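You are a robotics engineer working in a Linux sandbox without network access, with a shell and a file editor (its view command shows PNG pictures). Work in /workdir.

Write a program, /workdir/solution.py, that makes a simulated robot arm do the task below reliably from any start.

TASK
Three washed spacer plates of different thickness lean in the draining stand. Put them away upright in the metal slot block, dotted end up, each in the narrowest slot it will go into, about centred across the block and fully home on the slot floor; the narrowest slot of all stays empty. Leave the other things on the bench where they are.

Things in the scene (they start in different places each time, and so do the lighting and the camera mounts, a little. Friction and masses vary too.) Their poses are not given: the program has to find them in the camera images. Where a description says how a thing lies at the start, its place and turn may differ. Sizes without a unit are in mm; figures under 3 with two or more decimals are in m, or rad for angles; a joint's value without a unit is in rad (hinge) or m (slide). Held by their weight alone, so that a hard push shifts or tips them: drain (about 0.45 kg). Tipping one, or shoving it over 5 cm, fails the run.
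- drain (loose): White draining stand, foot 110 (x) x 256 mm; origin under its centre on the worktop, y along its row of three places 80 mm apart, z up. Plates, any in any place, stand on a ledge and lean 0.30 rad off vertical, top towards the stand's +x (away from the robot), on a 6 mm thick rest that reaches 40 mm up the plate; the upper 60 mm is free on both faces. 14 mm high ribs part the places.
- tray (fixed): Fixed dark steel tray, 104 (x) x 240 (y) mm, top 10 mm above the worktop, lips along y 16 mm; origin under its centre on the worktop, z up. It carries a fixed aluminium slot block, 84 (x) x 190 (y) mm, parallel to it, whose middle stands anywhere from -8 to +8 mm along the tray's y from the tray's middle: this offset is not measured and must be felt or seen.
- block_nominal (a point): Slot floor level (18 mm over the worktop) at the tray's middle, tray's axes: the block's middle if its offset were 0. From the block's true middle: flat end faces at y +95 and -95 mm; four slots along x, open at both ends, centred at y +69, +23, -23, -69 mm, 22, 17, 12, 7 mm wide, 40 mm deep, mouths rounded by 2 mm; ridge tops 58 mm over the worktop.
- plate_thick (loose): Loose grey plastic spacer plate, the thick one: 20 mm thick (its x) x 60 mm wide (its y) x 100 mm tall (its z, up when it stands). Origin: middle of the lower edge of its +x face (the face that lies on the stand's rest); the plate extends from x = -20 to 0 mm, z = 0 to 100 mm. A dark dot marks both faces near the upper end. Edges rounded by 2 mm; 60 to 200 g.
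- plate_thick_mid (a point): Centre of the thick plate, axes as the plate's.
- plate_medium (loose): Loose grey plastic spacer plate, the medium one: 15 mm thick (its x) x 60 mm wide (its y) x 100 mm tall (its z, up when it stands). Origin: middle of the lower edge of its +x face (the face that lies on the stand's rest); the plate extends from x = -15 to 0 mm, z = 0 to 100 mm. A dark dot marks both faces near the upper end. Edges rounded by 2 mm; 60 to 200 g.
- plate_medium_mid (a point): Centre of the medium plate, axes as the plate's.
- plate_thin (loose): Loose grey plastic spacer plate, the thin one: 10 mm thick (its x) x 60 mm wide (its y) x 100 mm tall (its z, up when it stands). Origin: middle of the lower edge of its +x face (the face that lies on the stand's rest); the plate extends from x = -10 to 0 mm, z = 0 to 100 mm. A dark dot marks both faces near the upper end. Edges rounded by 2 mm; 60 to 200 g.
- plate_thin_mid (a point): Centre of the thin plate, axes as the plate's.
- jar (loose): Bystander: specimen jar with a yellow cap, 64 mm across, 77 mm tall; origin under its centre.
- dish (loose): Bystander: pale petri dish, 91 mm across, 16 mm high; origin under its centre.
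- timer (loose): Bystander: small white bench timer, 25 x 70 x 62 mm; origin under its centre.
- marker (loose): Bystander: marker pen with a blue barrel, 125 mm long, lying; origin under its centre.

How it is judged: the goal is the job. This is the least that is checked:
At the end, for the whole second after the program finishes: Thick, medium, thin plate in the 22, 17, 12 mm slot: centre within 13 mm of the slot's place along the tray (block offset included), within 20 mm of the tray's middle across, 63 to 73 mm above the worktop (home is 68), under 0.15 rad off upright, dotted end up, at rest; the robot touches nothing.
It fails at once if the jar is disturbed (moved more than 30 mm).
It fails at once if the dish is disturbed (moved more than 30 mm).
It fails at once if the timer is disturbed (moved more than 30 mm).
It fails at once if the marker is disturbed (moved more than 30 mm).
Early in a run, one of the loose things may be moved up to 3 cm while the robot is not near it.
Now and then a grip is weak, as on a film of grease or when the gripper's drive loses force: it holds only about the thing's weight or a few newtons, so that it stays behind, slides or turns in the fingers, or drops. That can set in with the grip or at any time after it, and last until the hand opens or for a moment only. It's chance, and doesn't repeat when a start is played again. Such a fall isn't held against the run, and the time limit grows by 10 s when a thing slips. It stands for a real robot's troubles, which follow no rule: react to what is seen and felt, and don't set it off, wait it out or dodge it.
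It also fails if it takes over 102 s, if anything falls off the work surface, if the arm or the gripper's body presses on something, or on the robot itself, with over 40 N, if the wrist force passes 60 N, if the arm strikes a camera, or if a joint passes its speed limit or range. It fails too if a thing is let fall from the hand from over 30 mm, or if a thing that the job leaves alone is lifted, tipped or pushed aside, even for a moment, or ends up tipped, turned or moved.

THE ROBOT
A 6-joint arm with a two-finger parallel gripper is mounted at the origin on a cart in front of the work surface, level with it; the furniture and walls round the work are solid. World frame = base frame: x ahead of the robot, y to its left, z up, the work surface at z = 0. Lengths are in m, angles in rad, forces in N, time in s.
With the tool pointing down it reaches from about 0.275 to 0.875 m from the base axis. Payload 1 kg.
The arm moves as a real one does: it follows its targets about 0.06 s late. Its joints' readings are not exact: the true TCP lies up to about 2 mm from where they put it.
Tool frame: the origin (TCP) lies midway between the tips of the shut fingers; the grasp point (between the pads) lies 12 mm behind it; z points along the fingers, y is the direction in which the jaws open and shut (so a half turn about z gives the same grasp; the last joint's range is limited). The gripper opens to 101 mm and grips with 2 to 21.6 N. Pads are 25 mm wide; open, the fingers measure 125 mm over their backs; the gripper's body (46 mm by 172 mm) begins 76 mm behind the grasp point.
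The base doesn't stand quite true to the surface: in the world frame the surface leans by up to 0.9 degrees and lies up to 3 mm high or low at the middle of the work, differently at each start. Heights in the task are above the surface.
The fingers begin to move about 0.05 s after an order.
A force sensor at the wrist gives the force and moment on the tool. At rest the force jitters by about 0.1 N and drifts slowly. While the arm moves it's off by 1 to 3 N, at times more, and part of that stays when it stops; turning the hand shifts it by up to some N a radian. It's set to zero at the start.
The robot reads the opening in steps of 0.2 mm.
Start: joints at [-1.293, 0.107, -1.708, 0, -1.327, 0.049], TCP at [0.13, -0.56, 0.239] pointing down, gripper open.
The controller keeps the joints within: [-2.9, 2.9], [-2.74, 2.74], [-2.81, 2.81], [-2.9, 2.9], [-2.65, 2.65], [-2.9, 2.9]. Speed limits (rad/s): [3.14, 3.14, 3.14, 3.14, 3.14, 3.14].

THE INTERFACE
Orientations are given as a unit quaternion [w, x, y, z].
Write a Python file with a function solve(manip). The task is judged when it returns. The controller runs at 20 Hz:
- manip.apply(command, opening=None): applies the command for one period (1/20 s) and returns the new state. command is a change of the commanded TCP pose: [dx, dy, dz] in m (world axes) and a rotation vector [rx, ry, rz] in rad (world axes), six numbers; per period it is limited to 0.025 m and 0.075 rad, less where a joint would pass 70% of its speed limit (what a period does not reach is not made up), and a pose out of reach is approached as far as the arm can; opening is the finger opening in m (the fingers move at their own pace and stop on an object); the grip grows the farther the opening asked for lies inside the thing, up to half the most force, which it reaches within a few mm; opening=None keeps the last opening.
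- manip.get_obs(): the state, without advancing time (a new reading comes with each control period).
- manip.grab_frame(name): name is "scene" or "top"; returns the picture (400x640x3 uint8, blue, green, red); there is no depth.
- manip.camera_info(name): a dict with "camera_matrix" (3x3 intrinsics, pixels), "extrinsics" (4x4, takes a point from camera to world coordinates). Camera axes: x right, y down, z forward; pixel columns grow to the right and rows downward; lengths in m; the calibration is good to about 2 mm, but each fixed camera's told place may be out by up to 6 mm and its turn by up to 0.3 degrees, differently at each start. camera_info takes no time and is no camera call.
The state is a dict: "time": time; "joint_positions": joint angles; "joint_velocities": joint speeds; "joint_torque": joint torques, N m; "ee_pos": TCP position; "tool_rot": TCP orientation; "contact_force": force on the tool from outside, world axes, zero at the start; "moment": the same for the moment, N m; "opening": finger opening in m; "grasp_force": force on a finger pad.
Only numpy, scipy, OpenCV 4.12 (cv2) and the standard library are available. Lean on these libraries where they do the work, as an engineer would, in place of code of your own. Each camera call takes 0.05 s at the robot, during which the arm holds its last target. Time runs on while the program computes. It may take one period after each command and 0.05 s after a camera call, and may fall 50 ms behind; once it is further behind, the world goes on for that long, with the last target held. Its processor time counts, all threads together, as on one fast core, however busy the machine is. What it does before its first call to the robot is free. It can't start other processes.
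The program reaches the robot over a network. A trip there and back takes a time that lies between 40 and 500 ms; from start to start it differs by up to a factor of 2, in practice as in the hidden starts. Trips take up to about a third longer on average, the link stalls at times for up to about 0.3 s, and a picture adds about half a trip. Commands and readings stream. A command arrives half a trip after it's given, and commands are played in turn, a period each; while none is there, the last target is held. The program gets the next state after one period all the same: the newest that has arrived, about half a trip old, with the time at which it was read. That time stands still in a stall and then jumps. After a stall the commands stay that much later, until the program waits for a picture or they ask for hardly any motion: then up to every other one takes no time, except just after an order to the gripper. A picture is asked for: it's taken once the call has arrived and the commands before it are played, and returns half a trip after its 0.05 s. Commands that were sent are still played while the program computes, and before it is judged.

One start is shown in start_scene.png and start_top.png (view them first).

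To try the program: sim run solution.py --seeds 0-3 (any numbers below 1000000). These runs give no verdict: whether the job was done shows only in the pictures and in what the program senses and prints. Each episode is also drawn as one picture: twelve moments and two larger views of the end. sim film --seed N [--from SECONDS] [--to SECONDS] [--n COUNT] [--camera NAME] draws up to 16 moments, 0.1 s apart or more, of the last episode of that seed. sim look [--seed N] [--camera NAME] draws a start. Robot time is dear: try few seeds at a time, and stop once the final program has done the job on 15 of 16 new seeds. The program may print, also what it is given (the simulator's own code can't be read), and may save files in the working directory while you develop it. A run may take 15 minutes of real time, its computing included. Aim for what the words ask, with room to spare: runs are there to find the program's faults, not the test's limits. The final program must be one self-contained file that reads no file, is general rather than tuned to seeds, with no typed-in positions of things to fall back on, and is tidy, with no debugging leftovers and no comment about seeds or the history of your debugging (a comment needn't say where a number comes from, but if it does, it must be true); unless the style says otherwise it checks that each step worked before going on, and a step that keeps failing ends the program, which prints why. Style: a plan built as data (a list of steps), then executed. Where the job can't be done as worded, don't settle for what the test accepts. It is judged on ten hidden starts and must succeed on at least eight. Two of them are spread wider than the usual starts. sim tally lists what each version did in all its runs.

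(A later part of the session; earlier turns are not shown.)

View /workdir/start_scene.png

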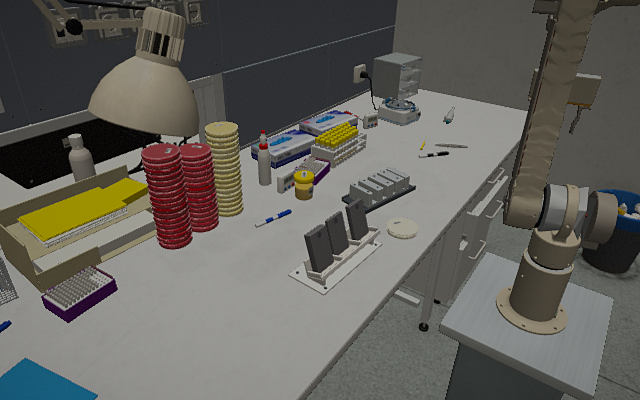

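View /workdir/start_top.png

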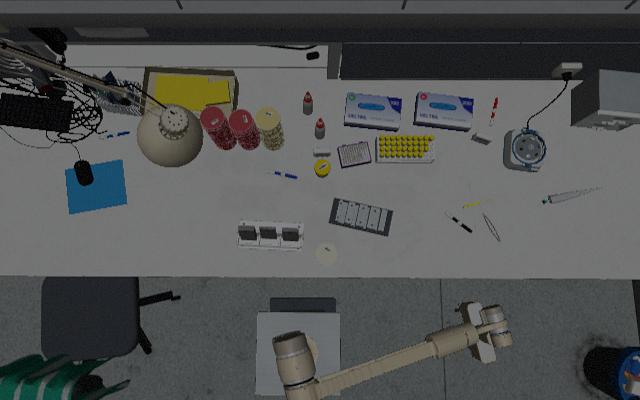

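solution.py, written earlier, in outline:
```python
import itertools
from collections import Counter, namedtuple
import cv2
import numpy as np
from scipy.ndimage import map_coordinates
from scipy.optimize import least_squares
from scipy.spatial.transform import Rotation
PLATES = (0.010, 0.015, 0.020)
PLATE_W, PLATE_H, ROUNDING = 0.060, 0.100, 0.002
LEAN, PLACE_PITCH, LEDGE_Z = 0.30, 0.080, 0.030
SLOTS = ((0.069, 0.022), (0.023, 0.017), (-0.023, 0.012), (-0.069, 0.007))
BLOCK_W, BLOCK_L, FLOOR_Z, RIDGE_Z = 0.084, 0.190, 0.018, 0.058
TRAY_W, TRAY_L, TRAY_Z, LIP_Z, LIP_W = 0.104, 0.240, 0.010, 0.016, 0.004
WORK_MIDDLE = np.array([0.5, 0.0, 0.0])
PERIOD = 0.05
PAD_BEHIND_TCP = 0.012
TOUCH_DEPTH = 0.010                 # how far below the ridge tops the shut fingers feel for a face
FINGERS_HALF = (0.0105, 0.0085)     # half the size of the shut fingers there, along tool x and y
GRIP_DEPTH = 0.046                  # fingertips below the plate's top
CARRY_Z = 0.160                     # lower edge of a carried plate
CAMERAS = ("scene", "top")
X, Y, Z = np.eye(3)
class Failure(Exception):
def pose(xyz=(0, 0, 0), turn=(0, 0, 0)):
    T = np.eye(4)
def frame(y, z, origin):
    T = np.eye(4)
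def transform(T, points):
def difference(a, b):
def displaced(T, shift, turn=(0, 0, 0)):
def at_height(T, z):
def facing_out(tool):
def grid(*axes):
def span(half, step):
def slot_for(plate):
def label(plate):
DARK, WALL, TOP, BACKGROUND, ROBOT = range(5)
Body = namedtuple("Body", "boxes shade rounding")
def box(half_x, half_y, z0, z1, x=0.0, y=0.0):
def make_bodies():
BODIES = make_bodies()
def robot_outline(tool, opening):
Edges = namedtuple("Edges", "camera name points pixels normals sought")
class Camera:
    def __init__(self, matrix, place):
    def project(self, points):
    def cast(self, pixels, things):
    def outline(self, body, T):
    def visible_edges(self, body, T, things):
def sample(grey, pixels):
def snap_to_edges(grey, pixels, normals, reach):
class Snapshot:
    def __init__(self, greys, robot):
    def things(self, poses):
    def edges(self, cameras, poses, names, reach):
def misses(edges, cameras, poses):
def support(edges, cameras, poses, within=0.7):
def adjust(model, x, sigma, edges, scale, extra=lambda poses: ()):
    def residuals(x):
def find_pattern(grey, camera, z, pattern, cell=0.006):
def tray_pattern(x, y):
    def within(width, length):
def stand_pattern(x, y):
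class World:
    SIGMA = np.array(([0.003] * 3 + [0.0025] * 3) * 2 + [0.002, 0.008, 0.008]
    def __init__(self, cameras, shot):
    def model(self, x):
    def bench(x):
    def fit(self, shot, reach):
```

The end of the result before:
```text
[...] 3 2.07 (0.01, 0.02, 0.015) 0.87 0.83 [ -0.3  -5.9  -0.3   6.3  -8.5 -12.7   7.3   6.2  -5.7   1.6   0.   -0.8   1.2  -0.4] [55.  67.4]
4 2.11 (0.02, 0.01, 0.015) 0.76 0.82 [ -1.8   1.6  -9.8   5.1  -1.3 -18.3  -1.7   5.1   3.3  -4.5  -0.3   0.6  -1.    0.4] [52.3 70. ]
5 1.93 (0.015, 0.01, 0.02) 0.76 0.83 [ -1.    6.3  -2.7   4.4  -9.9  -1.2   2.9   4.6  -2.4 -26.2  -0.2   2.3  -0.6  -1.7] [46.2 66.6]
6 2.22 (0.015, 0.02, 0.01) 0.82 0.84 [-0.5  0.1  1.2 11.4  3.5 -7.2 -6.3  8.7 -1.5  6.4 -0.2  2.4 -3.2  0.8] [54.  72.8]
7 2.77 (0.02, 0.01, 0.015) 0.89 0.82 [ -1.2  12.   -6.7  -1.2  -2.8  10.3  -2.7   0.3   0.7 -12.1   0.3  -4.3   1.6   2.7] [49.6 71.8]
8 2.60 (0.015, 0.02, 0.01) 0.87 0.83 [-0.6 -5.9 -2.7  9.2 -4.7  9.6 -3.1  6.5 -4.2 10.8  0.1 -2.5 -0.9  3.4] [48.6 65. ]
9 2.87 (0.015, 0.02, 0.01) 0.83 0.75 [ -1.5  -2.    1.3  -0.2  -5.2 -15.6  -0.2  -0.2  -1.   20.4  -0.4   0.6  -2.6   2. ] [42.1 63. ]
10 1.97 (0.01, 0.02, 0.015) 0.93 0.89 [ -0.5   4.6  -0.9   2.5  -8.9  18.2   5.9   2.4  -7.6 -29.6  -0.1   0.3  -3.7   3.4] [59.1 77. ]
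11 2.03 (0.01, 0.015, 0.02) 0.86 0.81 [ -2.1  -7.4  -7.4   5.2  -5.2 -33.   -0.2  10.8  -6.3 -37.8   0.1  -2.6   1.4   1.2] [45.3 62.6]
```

```bash
cd /workdir; cat > go.sh <<'E'
#!/bin/bash
cd /workdir; cat solution.py harness.py > dev.py; [ -n "$2" ] && echo "$2" >> dev.py; sim run dev.py --seeds $1
E
chmod +x go.sh; time ./go.sh 0-1
```

```text
seed 0: ran (74.05 s, 2.73 s of it while the program computed)
  peaks (forces smoothed over 0.04 s; joint_speed as a share of its limit): {'wrist_N': 10.65, 'joint_speed': 0.33}
  printed:
    0.0 survey the bench w 100.8 g 0.0
    0.4 feel the block's top w 100.8 g 0.0
          press True 10.2 of 30.0 side [1.9 1.1 0.0] F [-3.2 -0.9  8.4] 1.0s
          touch axis 2 off 4.1 tilt [ 2.2  9.9 -3.4]
    10.4 feel the block's end w 0.5 g 0.0
          press True 9.6 of 30.0 side [0.3 0.0 0.7] F [-0.9  6.4 -2.5] 0.9s
          touch axis 1 off 5.5 tilt [ 1.5 12.7 -3.7]
    13.1 feel the block's side w 0.5 g 0.0
          press True 15.2 of 30.0 side [ 0.0 -0.0  0.5] F [-4.3 -0.2  3.3] 1.1s
          touch axis 0 off -0.2 tilt [ 1.5 12.7 -3.7]
    16.1 find the 10 mm plate w 0.5 g 0.0
          fit 0.01 0.86 [-0.2 -0.1  0.9 -2.4 -3.1 -0.2]
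    16.6 grasp the 10 mm plate w 0.5 g 0.0
    21.9 lift the 10 mm plate w 9.9 g 10.8
          fit 0.01 0.85 [-0.0 -2.5 -2.1 -3.3  0.0 -0.0]
    23.0 carry the 10 mm plate w 9.9 g 10.8
          fit 0.01 0.90 [-0.0  7.5  4.5 13.4  0.1 -0.2]
    27.6 insert the 10 mm plate w 9.9 g 10.8
          press True 44.7 of 51.0 side [ 1.3 -0.1  0.0] F [-2.8 -1.8  8.2] 2.8s
          fit 0.01 0.93 [-0.0 -0.9  0.6  5.7  0.0 -0.1]
    31.6 release the 10 mm plate w 10.0 g 10.8
    33.1 check the 10 mm plate w 22.0 g 0.0
          fit 0.01 0.90 [-0.1 -3.3  0.7 -1.0 -1.1 -4.7]
    33.5 find the 15 mm plate w 22.0 g 0.0
          fit 0.015 0.88 [-0.0  0.1  0.2 -0.0 -3.1  0.6]
    33.9 grasp the 15 mm plate w 22.0 g 0.0
    38.1 lift the 15 mm plate w 14.9 g 10.8
          fit 0.015 0.91 [-0.0 -2.5  0.3  1.1 -0.0  0.0]
    39.0 carry the 15 mm plate w 14.9 g 10.8
          fit 0.015 0.84 [-0.0  6.8  2.7  5.0  0.1 -0.1]
    43.0 insert the 15 mm plate w 14.9 g 10.8
          press True 43.7 of 51.0 side [2.1 0.5 0.0] F [-2.1 -1.5  7.9] 2.6s
          fit 0.015 0.75 [-0.0 -0.6 -0.0 -3.8 -0.0 -0.1]
    46.6 release the 15 mm plate w 14.9 g 10.8
    47.8 check the 15 mm plate w 27.1 g 0.0
          fit 0.015 0.89 [-0.0 -2.2  0.4  9.0 -0.0 -2.4]
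    48.2 find the 20 mm plate w 27.1 g 0.0
          fit 0.02 0.88 [ 0.0  0.1 -0.4 -2.5 -0.9  1.3]
    48.6 grasp the 20 mm plate w 27.1 g 0.0
    53.0 lift the 20 mm plate w 20.1 g 10.7
          fit 0.02 0.90 [-0.0 -2.5  0.2 -1.6 -0.0 -0.0]
    54.0 carry the 20 mm plate w 20.1 g 10.7
          fit 0.02 0.66 [-0.0  6.5 -0.8 -4.4 -0.0 -0.1]
          fit 0.02 0.69 [ 0.0  0.7 -0.9  0.8 -0.0 -0.0]
          fit 0.02 0.69 [ 0.0 -1.2 -1.0 60.7  0.0 -0.1]
          fit 0.02 0.96 [-0.0  0.6  1.0 -2.5 -0.1  0.0]
    58.3 insert the 20 mm plate w 20.1 g 10.7
          press True 3.8 of 51.0 side [1.6 0.8 0.0] F [-1.4 -1.5  5.6] 0.7s
          press True 3.9 of 51.0 side [2.4 1.3 0.0] F [-1.5 -1.2  8.9] 0.7s
          press True 3.6 of 51.0 side [1.6 0.7 0.0] F [-1.7 -0.8  7.2] 0.7s
          press True 3.9 of 51.0 side [1.8 2.0 0.0] F [-2.1 -0.4  8.3] 0.7s
          press True 3.5 of 51.0 side [1.8 1.2 0.0] F [-1.6 -0.0  9.0] 0.7s
    65.6 s: could not insert the 20 mm plate: the plate won't go into its slot
    65.6 find the 20 mm plate w 19.9 g 10.8
          fit 0.02 0.05 [ 0.7 -1.3 -0.0  0.6  0.3 -0.1]
          fit 0.02 0.12 [ 1.1 -2.2  0.4  0.1  1.5 -3.2]
    66.3 s: could not find the 20 mm plate: the plate is not to be seen
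    66.3 find the 20 mm plate w 19.9 g 10.8
          fit 0.02 0.05 [ 0.7 -1.3 -0.0  0.6  0.3 -0.1]
          fit 0.02 0.12 [ 0.4 -2.4  0.4 -1.0  1.4 -0.2]
    66.8 s: could not find the 20 mm plate: the plate is not to be seen
    66.8 find the 20 mm plate w 19.9 g 10.8
          fit 0.02 0.05 [ 0.7 -1.3 -0.0  0.6  0.3 -0.1]
          fit 0.02 0.73 [ -1.3   1.0  -0.5  13.8 -16.4  -1.0]
    67.3 grasp the 20 mm plate w 19.9 g 10.8
    71.6 s: could not grasp the 20 mm plate: the fingers closed to 0.8 mm
    71.6 find the 20 mm plate w 50.0 g 0.0
          fit 0.02 0.03 [-0.5  1.0 -0.4  0.8  0.3 -0.1]
          fit 0.02 0.30 [ 0.6  0.0 -0.7 -1.8 -3.2 -4.3]
    72.0 s: could not find the 20 mm plate: the plate is not to be seen
    72.0 find the 20 mm plate w 50.0 g 0.0
          fit 0.02 0.03 [-0.5  1.0 -0.4  0.8  0.3 -0.1]
          fit 0.02 0.44 [-0.7  1.3 -0.2 10.5  2.0 -3.8]
    72.5 s: could not find the 20 mm plate: the plate is not to be seen
    Giving up: this step failed 4 times.
    log 320065
seed 1: ran (67.08 s, 1.72 s of it while the program computed)
  peaks (forces smoothed over 0.04 s; joint_speed as a share of its limit): {'wrist_N': 9.74, 'joint_speed': 0.58}
  printed:
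    0.0 survey the bench w 100.8 g 0.0
    0.5 feel the block's top w 100.8 g 0.0
          press True 12.1 of 30.0 side [ 2.4 -1.0 -0.0] F [-1.3 -0.3  3.7] 1.5s
          touch axis 2 off 3.0 tilt [1.3 3.3 0.3]
    9.1 feel the block's end w 0.5 g 0.0
          press True 10.8 of 30.0 side [-0.6  0.0 -0.2] F [-0.8 -4.9 -2.5] 1.3s
          touch axis 1 off -4.4 tilt [0.9 2.0 1.0]
    12.4 feel the block's side w 0.5 g 0.0
          press True 13.8 of 30.0 side [0.0 0.1 0.6] F [-3.5 -0.4  2.2] 1.4s
          touch axis 0 off -1.6 tilt [1.0 2.1 0.9]
    15.8 find the 10 mm plate w 0.5 g 0.0
          fit 0.01 0.93 [-0.0 -0.0  0.3 -2.8  3.4  0.8]
    16.4 grasp the 10 mm plate w 0.5 g 0.0
    21.0 lift the 10 mm plate w 10.0 g 10.8
          fit 0.01 0.97 [-0.0 -3.7 -3.4  3.8  0.1 -0.0]
    22.2 carry the 10 mm plate w 9.9 g 10.8
          fit 0.01 0.85 [ 0.0  1.4  3.6  8.8 -0.1 -0.1]
    26.3 insert the 10 mm plate w 9.9 g 10.8
          press True 44.2 of 51.0 side [ 1.6 -0.5 -0.0] F [-0.8  2.6  7.3] 3.4s
          fit 0.01 0.88 [ -0.0   0.1  -2.5 -13.9  -0.0  -0.0]
    31.0 release the 10 mm plate w 9.9 g 10.8
    32.4 check the 10 mm plate w 22.0 g 0.0
          fit 0.01 0.84 [ 0.1 -1.2 -3.4 11.0  2.8 -1.2]
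    33.0 find the 15 mm plate w 22.0 g 0.0
          fit 0.015 0.87 [-0.1  0.0 -0.1 -0.7 -0.4  0.6]
    33.7 grasp the 15 mm plate w 22.0 g 0.0
    37.8 lift the 15 mm plate w 14.9 g 10.8
          fit 0.015 0.90 [-0.0 -3.9 -2.5  6.6  0.0 -0.0]
    38.9 carry the 15 mm plate w 14.9 g 10.8
          fit 0.015 0.90 [ 0.0  1.1  1.9 -9.1 -0.1 -0.1]
    43.1 insert the 15 mm plate w 14.9 g 10.8
          press True 45.2 of 51.0 side [ 1.0 -0.4 -0.0] F [-1.5  1.9  6.5] 3.4s
          fit 0.015 0.85 [  0.0  -0.3   0.0 -17.3  -0.0  -0.0]
    48.0 release the 15 mm plate w 14.9 g 10.8
    49.3 check the 15 mm plate w 27.1 g 0.0
          fit 0.015 0.79 [ 0.0 -1.0 -0.9 13.8  1.5 -1.6]
    50.0 find the 20 mm plate w 27.1 g 0.0
          fit 0.02 0.74 [-0.1 -0.1 -0.1 -2.5  0.9  3.1]
    50.6 grasp the 20 mm plate w 27.1 g 0.0
    54.1 lift the 20 mm plate w 20.1 g 10.7
          fit 0.02 0.93 [-0.1 -5.1 -3.4  3.4  0.0  0.0]
    55.2 carry the 20 mm plate w 20.1 g 10.7
          fit 0.02 0.80 [-0.0  9.0  3.1  5.7  0.0 -0.0]
    58.7 insert the 20 mm plate w 20.1 g 10.7
          press True 45.6 of 51.0 side [0.8 0.6 0.0] F [-2.0  1.0  5.1] 3.3s
          fit 0.02 0.30 [-0.0  0.9  0.0  7.1  0.0  0.0]
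          fit 0.02 0.55 [ 0.0 -1.4  0.2  7.1 -0.0  0.0]
          fit 0.02 0.55 [ 0.0 -1.2 -2.7  5.5 -0.0  0.0]
          fit 0.02 0.35 [-0.0  2.5  1.2 22.6  0.0  0.0]
    63.4 release the 20 mm plate w 19.9 g 10.8
    65.0 check the 20 mm plate w 32.1 g 0.0
          fit 0.02 0.88 [ 0.1 -1.2 -0.1 -0.6 -0.3  0.5]
    65.6 s: all three plates are home.
    log 340836
seed 0 drawn, picture: /workdir/pics/film_15_0.png
seed 1 drawn, picture: /workdir/pics/film_15_1.png
2 run

real	4m48.215s
user	0m0.065s
sys	0m0.138s
```

View /workdir/pics/film_15_0.png

```bash
cd /workdir; cat > show.py <<'E'
import sys,pickle
from solution import *
L=pickle.load(open('data/r%s.pkl'%sys.argv[1],'rb'))
t0,t1=map(float,sys.argv[2:4]); ims=[]; done={}
for st,t,n,plate,f,seen,poses,cams,tool,w in L['fits']:
    if t0<=t<=t1 and (n not in done or seen>done[n][5]): done[n]=(st,t,n,plate,f,seen,poses,cams,tool,w)
for st,t,n,plate,f,seen,poses,cams,tool,w in done.values():
  for k in ((n-2,n-1) if L['shots'][n-1][1]=='top' and L['shots'][n-2][1]=='scene' else (n-1,)):
    _,v,img,_=L['shots'][k]; c=Camera(*cams[v]); ce=np.clip(c.project(f[:3,3]).astype(int)-50,0,[540,300])
    im=cv2.convertScaleAbs(cv2.resize(img[ce[1]:ce[1]+100,ce[0]:ce[0]+100],None,fx=4,fy=4,interpolation=cv2.INTER_CUBIC),alpha=1.4)
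    sh=Snapshot({},robot_outline(tool,w))
    for u in c.visible_edges(BODIES[plate],f,sh.things({**poses,plate:f}))[1]: cv2.circle(im,tuple(((u-ce+.5)*4).astype(int)),1,(0,255,0),-1)
    cv2.putText(im,'%.1f %s %.2f'%(t,st[:16],seen),(3,15),0,.55,(0,0,255),2); ims.append(im)
while len(ims)%5: ims.append(ims[0]*0)
cv2.imwrite('z1.png',np.vstack([np.hstack(ims[i:i+5]) for i in range(0,len(ims),5)]))
E
cat > tk.py <<'E'
import sys,pickle
from solution import *
np.set_printoptions(precision=1,suppress=True,linewidth=220,floatmode='fixed')
L=pickle.load(open('data/r%s.pkl'%sys.argv[1],'rb')); t0,t1=map(float,sys.argv[2:4]); k=int(sys.argv[4])
for st,T,op,o in L['ticks'][::k]:
    if t0<=o['time']<=t1:
        P=pose(o['ee_pos'],Rotation.from_quat(o['tool_rot'],scalar_first=True).as_rotvec())
        print('%.2f'%o['time'],st[:7],o['ee_pos']*1e3,difference(T,P)*1e3,o['contact_force'],(o['moment']*1e3).astype(int),'%.1f %.1f'%(o['opening']*1e3,o['grasp_force']))
E
python3 show.py 320065 22 66; python3 tk.py 320065 0 16 3; python3 tk.py 320065 57 60 1
```

View /workdir/z1.png

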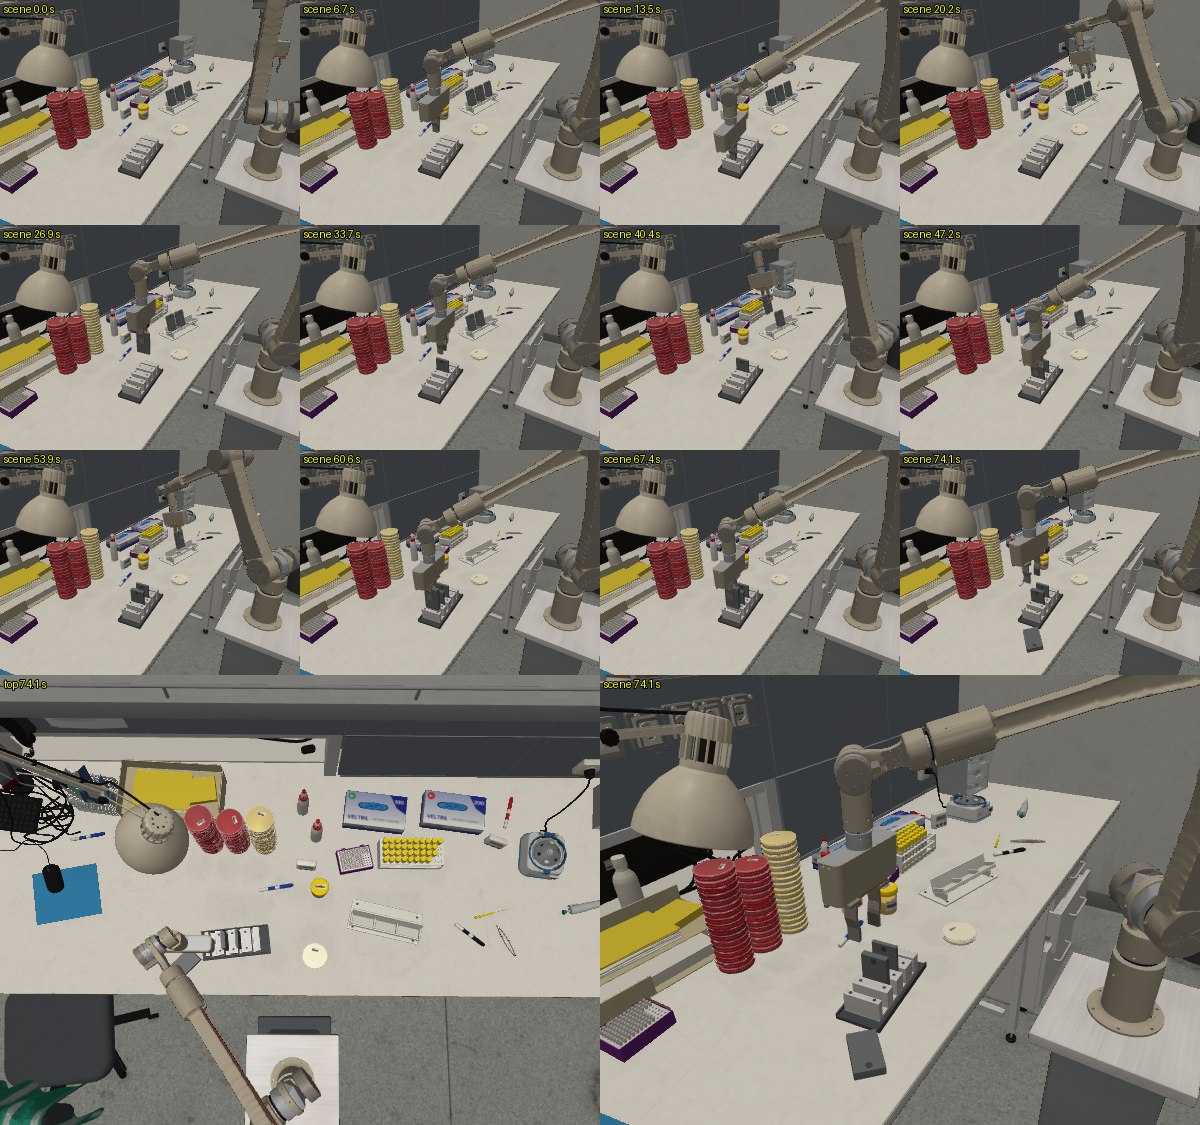

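```text
0.42 survey  [ 129.5 -553.6  225.7] [ 0.1 -0.1  0.3 -0.5 -0.2  0.1] [-0.2 -0.3  0.1] [-12  -6   0] 100.8 0.0
2.42 feel th [ 129.3 -553.3  225.2] [-0.5 -1.1 -0.2  0.6  0.1 -2.3] [ 0.0  0.6 -1.0] [23  7  5] 100.5 0.0
2.57 feel th [ 130.3 -552.6  228.3] [-2.4 -7.2  3.5 -5.3 -0.3 -9.9] [-0.0 -0.2 -0.3] [ 1  3 -2] 85.3 0.0
2.71 feel th [ 134.5 -547.7  234.4] [ -3.3 -14.7  10.7 -17.3  -3.2 -17.2] [-0.4  0.4 -1.0] [-4 16  0] 65.2 0.0
2.87 feel th [ 141.1 -533.2  235.4] [ -4.3 -18.2  13.1 -20.7  -4.6 -22.0] [-0.1 -0.9 -0.0] [ 3 17 -2] 42.6 0.0
3.02 feel th [ 149.4 -513.8  235.0] [ -5.6 -22.1  14.6 -22.7  -5.5 -27.9] [-1.1 -2.3  1.1] [ 9 19  7] 21.1 0.0
3.17 feel th [ 159.8 -488.9  233.3] [ -6.9 -25.3  15.2 -23.0  -6.6 -33.6] [-0.8 -0.2 -1.2] [13 14 -2] 2.4 0.0
3.31 feel th [ 171.4 -460.9  231.4] [ -8.9 -30.1  15.9 -23.2  -8.1 -42.3] [ 1.1 -1.5 -0.6] [ 9 21  0] 0.5 0.0
3.48 feel th [ 187.2 -423.3  228.7] [ -8.4 -29.1  16.3 -24.0 -10.4 -40.3] [-0.4  0.5 -1.2] [11 23  2] 0.5 0.0
3.62 feel th [ 203.0 -385.2  225.9] [ -9.3 -31.2  16.8 -23.9 -12.6 -43.8] [-1.4 -0.7 -2.6] [ 9 22  0] 0.5 0.0
3.76 feel th [ 218.3 -348.5  223.2] [-12.0 -37.7  17.5 -23.4 -14.7 -55.7] [ 0.7 -0.3  1.0] [21 16 -1] 0.5 0.0
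3.92 feel th [ 237.6 -302.1  219.6] [-11.6 -36.9  17.7 -22.7 -17.5 -54.2] [ 0.4  0.3 -1.9] [39 35  1] 0.5 0.0
4.08 feel th [ 257.8 -253.5  215.8] [-10.9 -35.3  17.7 -21.4 -20.5 -51.4] [ 0.8 -1.1  1.3] [21 23  0] 0.5 0.0
4.22 feel th [ 276.5 -208.6  212.2] [-12.2 -38.5  18.0 -19.3 -23.2 -57.1] [-0.1 -1.9  1.1] [32 20  6] 0.5 0.0
4.38 feel th [ 297.7 -157.5  208.2] [-11.2 -35.7  17.9 -16.1 -25.6 -52.3] [-2.4  2.2 -0.2] [30 34  0] 0.5 0.0
4.52 feel th [ 316.6 -111.9  204.5] [-12.2 -38.0  18.2 -13.3 -27.4 -56.1] [ 0.0  0.3 -1.6] [21 27  9] 0.5 0.0
4.67 feel th [335.4 -64.1 199.9] [-12.8 -36.9  17.3 -10.0 -26.7 -54.1] [-0.5 -1.9 -1.5] [34 55  5] 0.5 0.0
4.81 feel th [353.5 -20.5 196.2] [-13.4 -38.3  17.3  -7.5 -27.0 -56.1] [-0.8 -1.6 -0.7] [20 30  7] 0.5 0.0
4.97 feel th [372.7  26.2 192.3] [-11.9 -34.1  16.8  -5.2 -26.5 -48.4] [ 0.1 -0.1  0.6] [20 46  6] 0.5 0.0
5.12 feel th [390.8  69.8 188.6] [-10.2 -29.9  16.4  -3.3 -26.0 -40.6] [-3.3 -0.3 -1.8] [21 26  5] 0.5 0.0
5.27 feel th [405.7 105.8 185.5] [-10.1 -29.7  16.2  -1.9 -25.3 -40.2] [ 0.5 -2.1 -0.4] [28 29  7] 0.5 0.0
5.42 feel th [420.0 140.1 182.4] [ -9.0 -27.0  15.7  -0.7 -24.6 -35.3] [-1.4  1.0 -2.1] [16 46 12] 0.5 0.0
5.57 feel th [432.5 170.2 179.8] [ -7.7 -23.9  15.2   0.2 -24.1 -30.1] [-1.5 -1.0  0.9] [19 39  2] 0.5 0.0
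5.72 feel th [443.5 196.8 177.4] [ -5.8 -19.3  14.6   0.9 -23.7 -21.8] [ 0.7 -1.3  0.9] [23 21 -1] 0.5 0.0
5.88 feel th [452.3 216.7 175.5] [ -4.0 -16.0  14.1   1.2 -23.5 -15.9] [ 0.0 -0.9  0.5] [25 27 11] 0.5 0.0
6.03 feel th [458.9 231.2 173.9] [ -2.0 -12.6  13.5   1.1 -23.1 -10.2] [-0.7  0.7  0.5] [35 42 13] 0.5 0.0
6.17 feel th [462.8 240.0 173.1] [ -0.2  -9.1  13.0   1.1 -22.9  -4.1] [-1.0 -0.1  0.6] [32 25  4] 0.5 0.0
6.31 feel th [464.2 242.9 172.8] [  0.9  -6.7  12.8   1.1 -23.1   0.2] [-0.9 -0.2 -0.5] [11 27  6] 0.5 0.0
6.47 feel th [464.3 243.0 172.9] [  1.1  -6.6  12.9   1.0 -23.3   0.5] [-0.7  0.1 -0.2] [13 33  7] 0.5 0.0
6.62 feel th [464.3 243.0 172.9] [  1.1  -6.6  12.9   1.0 -23.4   0.5] [-0.7  0.1 -0.3] [13 37 11] 0.5 0.0
6.77 feel th [464.3 242.9 172.9] [  1.0  -6.7  12.9   0.9 -23.2   0.5] [-0.7 -0.1 -0.4] [16 39  4] 0.5 0.0
6.92 feel th [464.4 242.9 173.0] [  1.1  -6.6  13.0   1.0 -23.4   0.5] [-0.9  0.0 -0.3] [12 50 12] 0.5 0.0
7.06 feel th [464.4 243.0 173.0] [  1.1  -6.6  13.0   1.1 -23.5   0.5] [-0.8  0.0 -0.4] [17 39 11] 0.5 0.0
7.22 feel th [464.4 243.0 173.0] [ 0.1 -0.5  0.9  0.0 -1.7  0.0] [-0.8  0.1 -0.4] [ 6 40  6] 0.5 0.0
7.37 feel th [465.0 245.3 171.1] [  1.5  -3.0   8.5   2.1 -15.4   0.7] [-0.3 -0.2  0.7] [-5 31 11] 0.5 0.0
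7.52 feel th [462.5 249.0 158.8] [-0.8 -0.6 -1.2 -1.2  1.8  0.3] [-0.5  0.4 -1.1] [45 19  6] 0.5 0.0
7.67 feel th [463.6 249.9 159.9] [ 0.3  0.3 -0.1  0.0 -0.2  0.4] [-0.9  0.3 -0.4] [33  2  4] 0.5 0.0
7.83 feel th [463.5 249.9 159.8] [ 0.2  0.3  4.2  0.2 -0.0  0.2] [-0.7  0.3 -0.7] [ 6 40  7] 0.5 0.0
7.97 feel th [466.4 251.6 153.5] [ 3.1  2.0 16.9  4.8 -8.5  0.4] [-1.1 -0.2  0.8] [28 -2  7] 0.5 0.0
8.12 feel th [462.9 249.6 128.5] [-0.4  0.1 12.7 -0.2  1.1 -0.2] [-1.6  0.2 -0.1] [-1 43  8] 0.5 0.0
8.28 feel th [462.7 249.4 108.2] [-0.6 -0.2  8.9 -0.9  1.8 -0.1] [-0.6 -0.2 -0.2] [ 3 32  3] 0.5 0.0
8.43 feel th [463.8 250.1  92.6] [ 0.5  0.5 11.3  0.7 -1.1  0.2] [-1.0 -0.6  0.8] [ 5 25  9] 0.5 0.0
8.57 feel th [462.4 249.3  75.8] [-0.9 -0.3  2.3 -1.2  2.5 -0.0] [-0.2 -0.5 -1.8] [11 31  2] 0.5 0.0
8.72 feel th [462.9 249.6  72.9] [-0.4 -0.0 -0.6 -0.5  1.0  0.2] [-0.0 -0.2  0.5] [ 2 20  5] 0.5 0.0
8.87 feel th [462.7 249.5  72.9] [-0.6 -0.1 -0.6 -0.4  1.1  0.1] [-1.2 -0.2 -0.9] [-1 37  3] 0.5 0.0
9.02 feel th [463.5 249.9  73.7] [ 0.2  0.3  2.7  0.6 -0.8  0.2] [-0.9 -0.3  0.3] [ 5 28 16] 0.5 0.0
9.17 feel th [464.0 250.2  70.9] [ 0.8  0.6  2.7  1.3 -2.0  0.1] [-0.5 -0.3 -0.3] [ 7 20  9] 0.5 0.0
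9.30 feel th [463.5 249.9  67.8] [ 0.2  0.3  3.2  0.5 -0.7  0.2] [-0.9 -0.6 -0.1] [ 2 40  8] 0.5 0.0
9.45 feel th [463.5 249.9  64.2] [ 0.2  0.2  2.6  0.4 -0.6  0.1] [-0.8 -0.1  0.2] [ 2 30  2] 0.5 0.0
9.62 feel th [464.7 250.6  62.7] [ 1.3  0.9  4.8  1.8 -3.0  0.2] [-0.0 -0.1  0.8] [18 12  9] 0.5 0.0
9.78 feel th [464.8 250.7  62.6] [ 1.5  1.0  5.0  0.8 -1.9  0.9] [-3.6 -1.3 13.2] [-95 608  28] 0.5 7.5
9.93 feel th [464.8 250.7  62.7] [ 0.5  0.4 -2.3  0.5 -0.9  0.2] [-2.2 -0.9  6.3] [-70 383  17] 0.5 3.1
10.07 feel th [461.4 248.7  65.1] [ -3.1  -1.8 -10.4  -3.7   7.1  -0.4] [-1.4  0.3 -1.2] [-19  80  10] 0.5 0.0
10.22 feel th [462.6 249.4  79.1] [ -1.2  -0.6 -15.2  -1.7   3.5   0.1] [-2.0  0.2 -0.7] [-12  30   5] 0.5 0.0
10.38 feel th [464.0 250.3 101.9] [ 0.7  0.7 -5.8  1.7 -2.1  0.4] [-0.8 -0.7 -0.3] [18 26  7] 0.5 0.0
10.52 feel th [464.6 250.6 110.6] [ 1.8 -3.2  3.2  2.4 -4.0 -0.3] [-0.6 -0.1  0.4] [ 4 14  5] 0.5 0.0
10.66 feel th [461.8 256.9 106.0] [  1.5 -16.5   4.0  -1.5   1.2  -2.3] [ 0.3 -2.2  0.4] [-47  21   3] 0.5 0.0
10.81 feel th [459.4 280.6  99.8] [  2.4 -19.1   5.0  -0.9   0.3  -0.9] [-1.5 -2.1  0.1] [ 6 22  6] 0.5 0.0
10.97 feel th [455.1 309.5  91.4] [ 0.6 -9.9  2.3 -0.8  1.6  1.2] [-0.5 -0.3 -0.2] [45 27  6] 0.5 0.0
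11.12 feel th [454.3 324.3  86.0] [ 0.4  0.5 10.5  1.7 -1.5  2.4] [-1.7 -0.5 -0.0] [54 51 14] 0.5 0.0
11.27 feel th [454.9 324.9  70.3] [ 1.0  1.2 12.1  1.2 -2.0  0.7] [-1.3 -0.4  0.7] [ 0 24 10] 0.5 0.0
11.43 feel th [452.5 322.8  52.5] [-1.4 -0.9 -0.7 -2.9  3.8 -0.3] [-0.6 -1.5 -2.7] [-5 21  6] 0.5 0.0
11.56 feel th [453.9 323.8  52.8] [-0.0  0.0 -0.4 -0.3  0.2 -0.1] [-1.0 -0.2  0.2] [23 12  9] 0.5 0.0
11.72 feel th [453.5 323.5  52.6] [-0.4 -0.2 -0.7 -0.5  0.9 -0.1] [-0.7 -0.4 -0.5] [-8 28  5] 0.5 0.0
11.87 feel th [454.1 324.0  53.4] [-0.1  2.7  0.2  0.8 -0.7  0.4] [-0.9  0.0 -0.4] [32 23  7] 0.5 0.0
12.02 feel th [455.0 320.5  53.9] [ 0.5  2.4  0.7  1.0 -1.3 -0.1] [-0.5 -0.8 -0.8] [-12  12   6] 0.5 0.0
12.18 feel th [455.0 317.0  53.5] [ 0.0  2.3  0.3  0.5 -0.5  0.0] [-0.5 -0.1 -0.8] [ 9 30 12] 0.5 0.0
12.32 feel th [455.2 314.4  53.4] [-0.1  3.1  0.2  2.9 -0.7  0.0] [-1.4  2.4 -0.9] [285  92  32] 0.5 0.4
12.47 feel th [455.2 314.3  53.4] [-0.3  5.0  0.3  8.5 -1.9  0.8] [-1.9  6.2 -2.2] [1134  221   72] 0.5 2.9
12.62 feel th [455.2 314.3  53.4] [ 0.0  1.0  0.2  6.5 -1.6  1.1] [-1.7  6.7 -2.4] [1287  235   76] 0.5 3.3
12.78 feel th [454.6 314.6  53.4] [ 0.1 -5.9 -2.7 -6.0  1.4 -0.3] [-0.7 -0.4 -0.4] [-51  28   7] 0.5 0.0
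12.92 feel th [452.3 318.1  57.9] [ -1.9  -4.0 -14.2  -2.4   5.4  -1.2] [-1.0 -1.0 -1.6] [-23  52   8] 0.5 0.0
13.07 feel th [454.6 322.4  78.5] [ 0.6 -1.2 -8.2  2.4 -1.2 -0.6] [0.0 0.8 0.3] [26 24  8] 0.5 0.0
13.22 feel th [455.5 324.9  90.6] [ 2.3  2.0  2.4  3.3 -4.3  0.0] [-0.8 -0.2  0.8] [17 18  8] 0.5 0.0
13.37 feel th [451.2 320.9  88.2] [ 8.0 10.3  0.1 -0.0 -0.3  0.4] [-0.2  0.8 -1.0] [53  7  4] 0.5 0.0
13.52 feel th [438.0 304.5  88.5] [12.7 16.0  0.7 -0.7 -0.8  1.0] [-1.5  1.9 -0.2] [31  8  3] 0.5 0.0
13.66 feel th [419.8 282.1  88.5] [12.9 16.5  1.0 -1.0 -0.4  0.8] [-1.2 -0.5 -0.3] [ 7 30  4] 0.5 0.0
13.80 feel th [403.0 261.4  88.7] [ 7.7 10.2  2.8 -0.7 -0.5  0.7] [-1.8 -2.2  1.1] [-24  40   7] 0.5 0.0
13.96 feel th [395.0 250.8  85.7] [ 1.3  1.4 14.4  2.7 -4.8  0.7] [-2.8 -0.8  1.8] [-8 66 16] 0.5 0.0
14.12 feel th [394.1 250.0  65.9] [ 0.5  0.6 10.8  1.3 -1.7  0.4] [-0.4 -0.0  0.2] [ 9 20 12] 0.5 0.0
14.27 feel th [392.1 248.4  51.0] [-1.5 -0.9 -1.3 -2.7  4.3 -0.1] [-1.0 -0.8 -1.3] [ 0 33 10] 0.5 0.0
14.42 feel th [394.0 249.8  52.1] [ 0.4  0.4 -0.2  0.4 -0.7  0.3] [-0.1 -0.0  0.2] [ 22 -16   0] 0.5 0.0
14.57 feel th [393.5 249.4  51.9] [-0.1  0.0 -0.4 -0.2  0.4  0.2] [-0.7 -0.6 -0.1] [-1 22  7] 0.5 0.0
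14.70 feel th [393.8 249.4  52.2] [-3.6 -0.4 -0.1 -0.1  0.7  0.4] [-1.2 -0.3 -0.7] [-2 80  6] 0.5 0.0
14.86 feel th [398.6 250.1  52.7] [-1.4  0.1  0.4  0.8 -1.2  0.0] [-1.1 -0.5 -0.6] [12 23  5] 0.5 0.0
15.02 feel th [401.1 250.2  52.2] [-2.6 -0.3 -0.1  0.1  0.1  0.0] [-1.0 -0.7 -1.0] [ 5 14 11] 0.5 0.0
15.18 feel th [405.2 250.8  52.4] [-2.0 -0.1  0.1  0.3 -0.3  0.0] [-1.1 -0.1  0.1] [-2 33 13] 0.5 0.0
15.32 feel th [408.4 251.0  52.3] [-2.5 -0.3 -0.1 -0.1  0.2  0.0] [-0.8 -0.4 -0.5] [-6 84  9] 0.5 0.4
15.45 feel th [408.4 250.9  52.1] [-4.9 -0.7 -0.3 -2.4  8.2  0.4] [-5.3 -0.4  3.2] [ 30 816  49] 0.5 2.0
15.62 feel th [408.4 250.9  52.1] [-1.0 -0.2 -0.2 -3.0  9.5  0.8] [-7.8 -0.6  5.3] [   1 1351   74] 0.5 3.6
15.78 feel th [408.1 251.1  52.2] [ 6.3  0.9 -2.5  2.2 -6.5 -0.6] [ 0.4  0.3 -0.9] [ 20 -43  14] 0.5 0.0
15.93 feel th [400.8 249.3  58.6] [  2.9  -0.5 -11.8  -1.6   3.2  -1.3] [ 0.1  0.1 -2.4] [ 0 15  6] 0.5 0.0
57.01 carry t [464.4 202.7 220.9] [  0.4 -21.5   2.1  -8.3  10.9 -63.6] [-4.3  0.5 -1.2] [62 18  4] 20.1 10.7
57.06 carry t [462.6 213.6 220.7] [  0.2 -20.0   1.9  -7.6   9.9 -58.8] [-1.5  2.0 -1.0] [ 71 -17  10] 20.1 10.7
57.12 carry t [460.5 225.3 220.7] [ -0.4 -16.8   1.9  -6.6   8.6 -48.6] [-2.4  1.1 -2.5] [67  2 11] 20.1 10.7
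57.16 carry t [459.1 233.0 220.8] [ -0.5 -16.8   2.0  -6.5   8.6 -48.3] [-1.0  1.5 -1.6] [48  1  2] 20.1 10.7
57.20 carry t [457.9 240.1 220.8] [ -0.5 -16.4   2.0  -6.3   8.3 -47.1] [-1.2  0.3 -2.9] [50  1 10] 20.1 10.7
57.27 carry t [456.4 250.4 220.6] [ -1.0 -12.0   1.9  -4.6   6.1 -33.6] [-0.4 -1.0 -2.1] [43 39  3] 20.1 10.7
57.31 carry t [456.0 256.1 220.4] [ -0.6 -11.1   1.7  -3.9   5.2 -31.8] [-0.8 -2.1 -0.7] [57 34 12] 20.1 10.7
57.36 carry t [455.6 262.1 220.1] [ -0.3  -9.1   1.4  -3.1   4.0 -26.2] [-0.8 -0.1 -2.7] [63 -7  7] 20.1 10.7
57.40 carry t [455.1 266.2 219.8] [ -0.3  -8.0   1.7  -3.0   3.9 -22.9] [-0.9  0.5 -2.2] [55 19  5] 20.1 10.7
57.45 carry t [454.7 270.4 219.4] [ -0.4  -5.9   4.1  -2.3   3.2 -16.7] [ 0.3 -0.1 -2.8] [39 25 -1] 20.1 10.7
57.50 carry t [454.6 273.7 218.9] [ -0.2  -3.7   8.4  -1.1   1.5 -10.5] [-0.1 -0.2 -2.1] [45 36 11] 20.1 10.7
57.56 carry t [455.3 276.7 217.1] [ 0.4 -0.9 12.9  1.0 -1.9 -3.6] [-1.0 -0.2 -0.3] [20 50 13] 20.1 10.7
57.62 carry t [456.6 278.7 212.6] [ 1.7  1.0 15.9  3.6 -5.8 -0.2] [-0.9  0.4 -2.1] [67 -4  7] 20.1 10.7
57.66 carry t [456.7 278.8 207.2] [ 1.8  1.0 18.4  3.3 -5.5  0.2] [-2.1 -0.0 -1.4] [51 13 11] 20.1 10.7
57.72 carry t [455.9 278.0 197.0] [ 1.0  0.1 16.0  1.0 -2.4 -0.1] [-2.2 -0.7 -2.4] [-3 20 -1] 20.1 10.7
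57.75 carry t [455.3 277.8 190.5] [ 0.3 -0.3 16.6 -0.1 -0.3 -0.2] [-1.3  0.1 -2.4] [-11  10   4] 20.1 10.7
57.81 carry t [454.2 277.4 179.6] [-0.8 -0.7 11.5 -1.5  3.1 -0.4] [-1.3 -0.5 -0.8] [27 31 11] 20.1 10.7
57.87 carry t [453.8 276.9 170.6] [-1.2 -1.2  6.6 -2.8  4.5 -0.6] [-0.9 -1.3 -3.8] [-5 17 -1] 20.1 10.7
57.91 carry t [453.9 276.9 165.7] [-1.1 -1.3  3.8 -2.9  4.5 -0.8] [-0.6 -0.3 -3.2] [ 7 18 10] 20.1 10.7
57.96 carry t [453.9 277.1 161.7] [-1.2 -1.1 -0.1 -2.7  4.6 -0.7] [-0.9  0.7 -3.4] [31 22  7] 20.1 10.7
58.01 carry t [453.8 277.1 159.8] [-1.2 -1.0 -2.0 -2.8  4.5 -0.6] [-0.5  0.7 -2.8] [16 27 10] 20.1 10.7
58.07 carry t [454.3 277.4 160.2] [-0.7 -0.8 -1.6 -2.0  3.1 -0.5] [-0.7 -0.2 -2.4] [-2 49 13] 20.1 10.7
58.11 carry t [455.1 278.0 161.3] [ 0.0 -0.2 -0.5 -0.5  0.5 -0.3] [-0.4  0.0 -1.3] [18  9  8] 20.1 10.7
58.33 carry t [455.0 278.2 161.5] [ 0.0  0.1 -0.3  0.0  0.0  0.0] [-0.9  0.2 -1.6] [19 25 13] 20.1 10.7
58.68 insert  [455.1 278.4 161.8] [ 0.1  0.2  0.1  0.4 -0.4  0.1] [-1.0  0.4 -1.9] [13 17  2] 20.1 10.7
58.72 insert  [455.0 278.3 161.7] [-0.2  0.1  1.0  0.3 -0.2  0.1] [-1.0  0.3 -2.1] [14 26  2] 20.1 10.7
58.78 insert  [455.0 278.3 161.6] [-0.6  0.0  4.2  0.4 -0.5  0.1] [-1.1 -0.1 -1.8] [ 0 46  9] 20.1 10.7
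58.83 insert  [456.0 278.9 161.4] [-0.4  0.5  8.9  1.8 -3.1  0.5] [-0.8  0.0 -1.0] [-11  77   6] 20.1 10.7
58.89 insert  [458.0 280.3 159.0] [ 0.6  1.7 12.8  4.5 -7.4  1.1] [ 0.2  0.5 -0.8] [ 45 -12  11] 20.1 10.7
58.93 insert  [458.7 280.7 155.1] [ 0.3  1.9 15.8  4.8 -7.8  1.4] [ 0.3  0.6 -1.0] [33 17  9] 20.1 10.7
58.99 insert  [459.1 280.5 146.4] [-0.4  1.5 14.0  3.4 -5.4  1.3] [-0.9  0.7 -0.1] [32 18  8] 20.1 10.7
59.03 insert  [459.0 279.9 139.0] [-1.4  0.7 12.7  1.5 -2.4  1.0] [-1.1  0.0 -1.5] [13  0  5] 20.1 10.7
59.08 insert  [458.8 279.2 130.4] [-2.4 -0.2  8.8 -0.9  1.5  0.6] [-1.1 -0.4 -2.3] [-9 34  2] 20.1 10.7
59.14 insert  [459.0 278.7 122.3] [-2.5 -0.7  3.7 -2.4  4.0  0.3] [-0.0 -0.7 -2.3] [ 0 32  1] 20.1 10.7
59.19 insert  [459.7 278.7 117.8] [-2.0 -0.8  0.0 -2.7  4.5  0.2] [-0.6  0.2 -2.7] [0 1 8] 20.1 10.7
59.23 insert  [460.1 278.7 115.8] [-1.6 -0.8 -1.9 -2.8  4.5  0.1] [-0.5  0.2 -2.8] [12  0 11] 20.1 10.7
59.28 insert  [460.4 278.8 115.5] [-1.3 -0.7 -2.2 -2.5  4.0  0.0] [-0.8  0.3 -2.6] [-3 26  8] 20.1 10.7
59.34 insert  [461.2 279.4 116.8] [-0.5 -0.1 -0.9 -1.0  1.5  0.3] [-1.2  0.1 -1.6] [12 30  4] 20.1 10.7
59.38 insert  [461.8 279.7 117.3] [ 0.1  0.3 -0.4  0.1 -0.2  0.3] [-0.1  0.5 -1.4] [ 43 -19   3] 20.1 10.7
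59.44 insert  [461.6 279.6 117.4] [-0.0  0.1 -0.3 -0.0  0.0  0.2] [-0.3 -0.2 -1.9] [1 5 3] 20.1 10.7
59.48 insert  [461.3 279.4 117.2] [-0.4 -0.1 -0.6 -0.4  0.9  0.1] [-0.8 -0.4 -2.3] [-1 28  5] 20.1 10.7
59.54 insert  [461.4 279.5 117.2] [-0.3  0.0 -0.6 -0.1  0.7  0.1] [-0.8 -0.2 -2.1] [28 14  4] 20.1 10.7
59.58 insert  [461.6 279.6 117.5] [-0.1  0.1 -0.2  0.2 -0.1  0.2] [-0.5  0.1 -1.7] [18 -1  7] 20.1 10.7
59.62 insert  [461.8 279.7 117.8] [ 0.1  0.1  1.5  0.4 -0.5  0.1] [-0.4  0.1 -1.8] [16 11  4] 20.1 10.7
59.68 insert  [461.7 279.7 117.7] [-0.0  0.2  2.9  0.4 -0.3  0.1] [-0.4  0.4 -1.7] [ 3 33  5] 20.1 10.7
59.73 insert  [462.1 279.9 117.2] [ 0.4  0.4  3.9  1.1 -1.4  0.1] [-0.4 -0.1 -1.7] [ 6 33  1] 20.1 10.7
59.79 insert  [463.0 280.5 116.0] [ 1.3  1.0  3.3  2.4 -3.6  0.1] [-1.4  0.1 -1.8] [ 27 -15   9] 20.1 10.7
59.84 insert  [462.8 280.3 114.6] [ 1.1  0.8  2.4  1.9 -2.7  0.0] [-0.7  0.2 -1.8] [ 21 -14   4] 20.1 10.7
59.88 insert  [462.2 279.9 113.6] [ 0.5  0.4  2.6  0.7 -1.2 -0.4] [-0.2 -0.8  1.0] [ 77  84 -11] 20.1 10.7
59.93 insert  [462.7 280.2 113.7] [ 0.9  0.6  4.2  1.4 -2.5  0.8] [-0.1 -0.7  0.3] [-41  67  23] 20.1 10.7
59.99 insert  [463.0 280.4 113.6] [ 1.2  0.8  5.0  1.6 -2.4  0.6] [-1.2 -0.8  3.7] [-56 348  24] 20.1 10.7
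```

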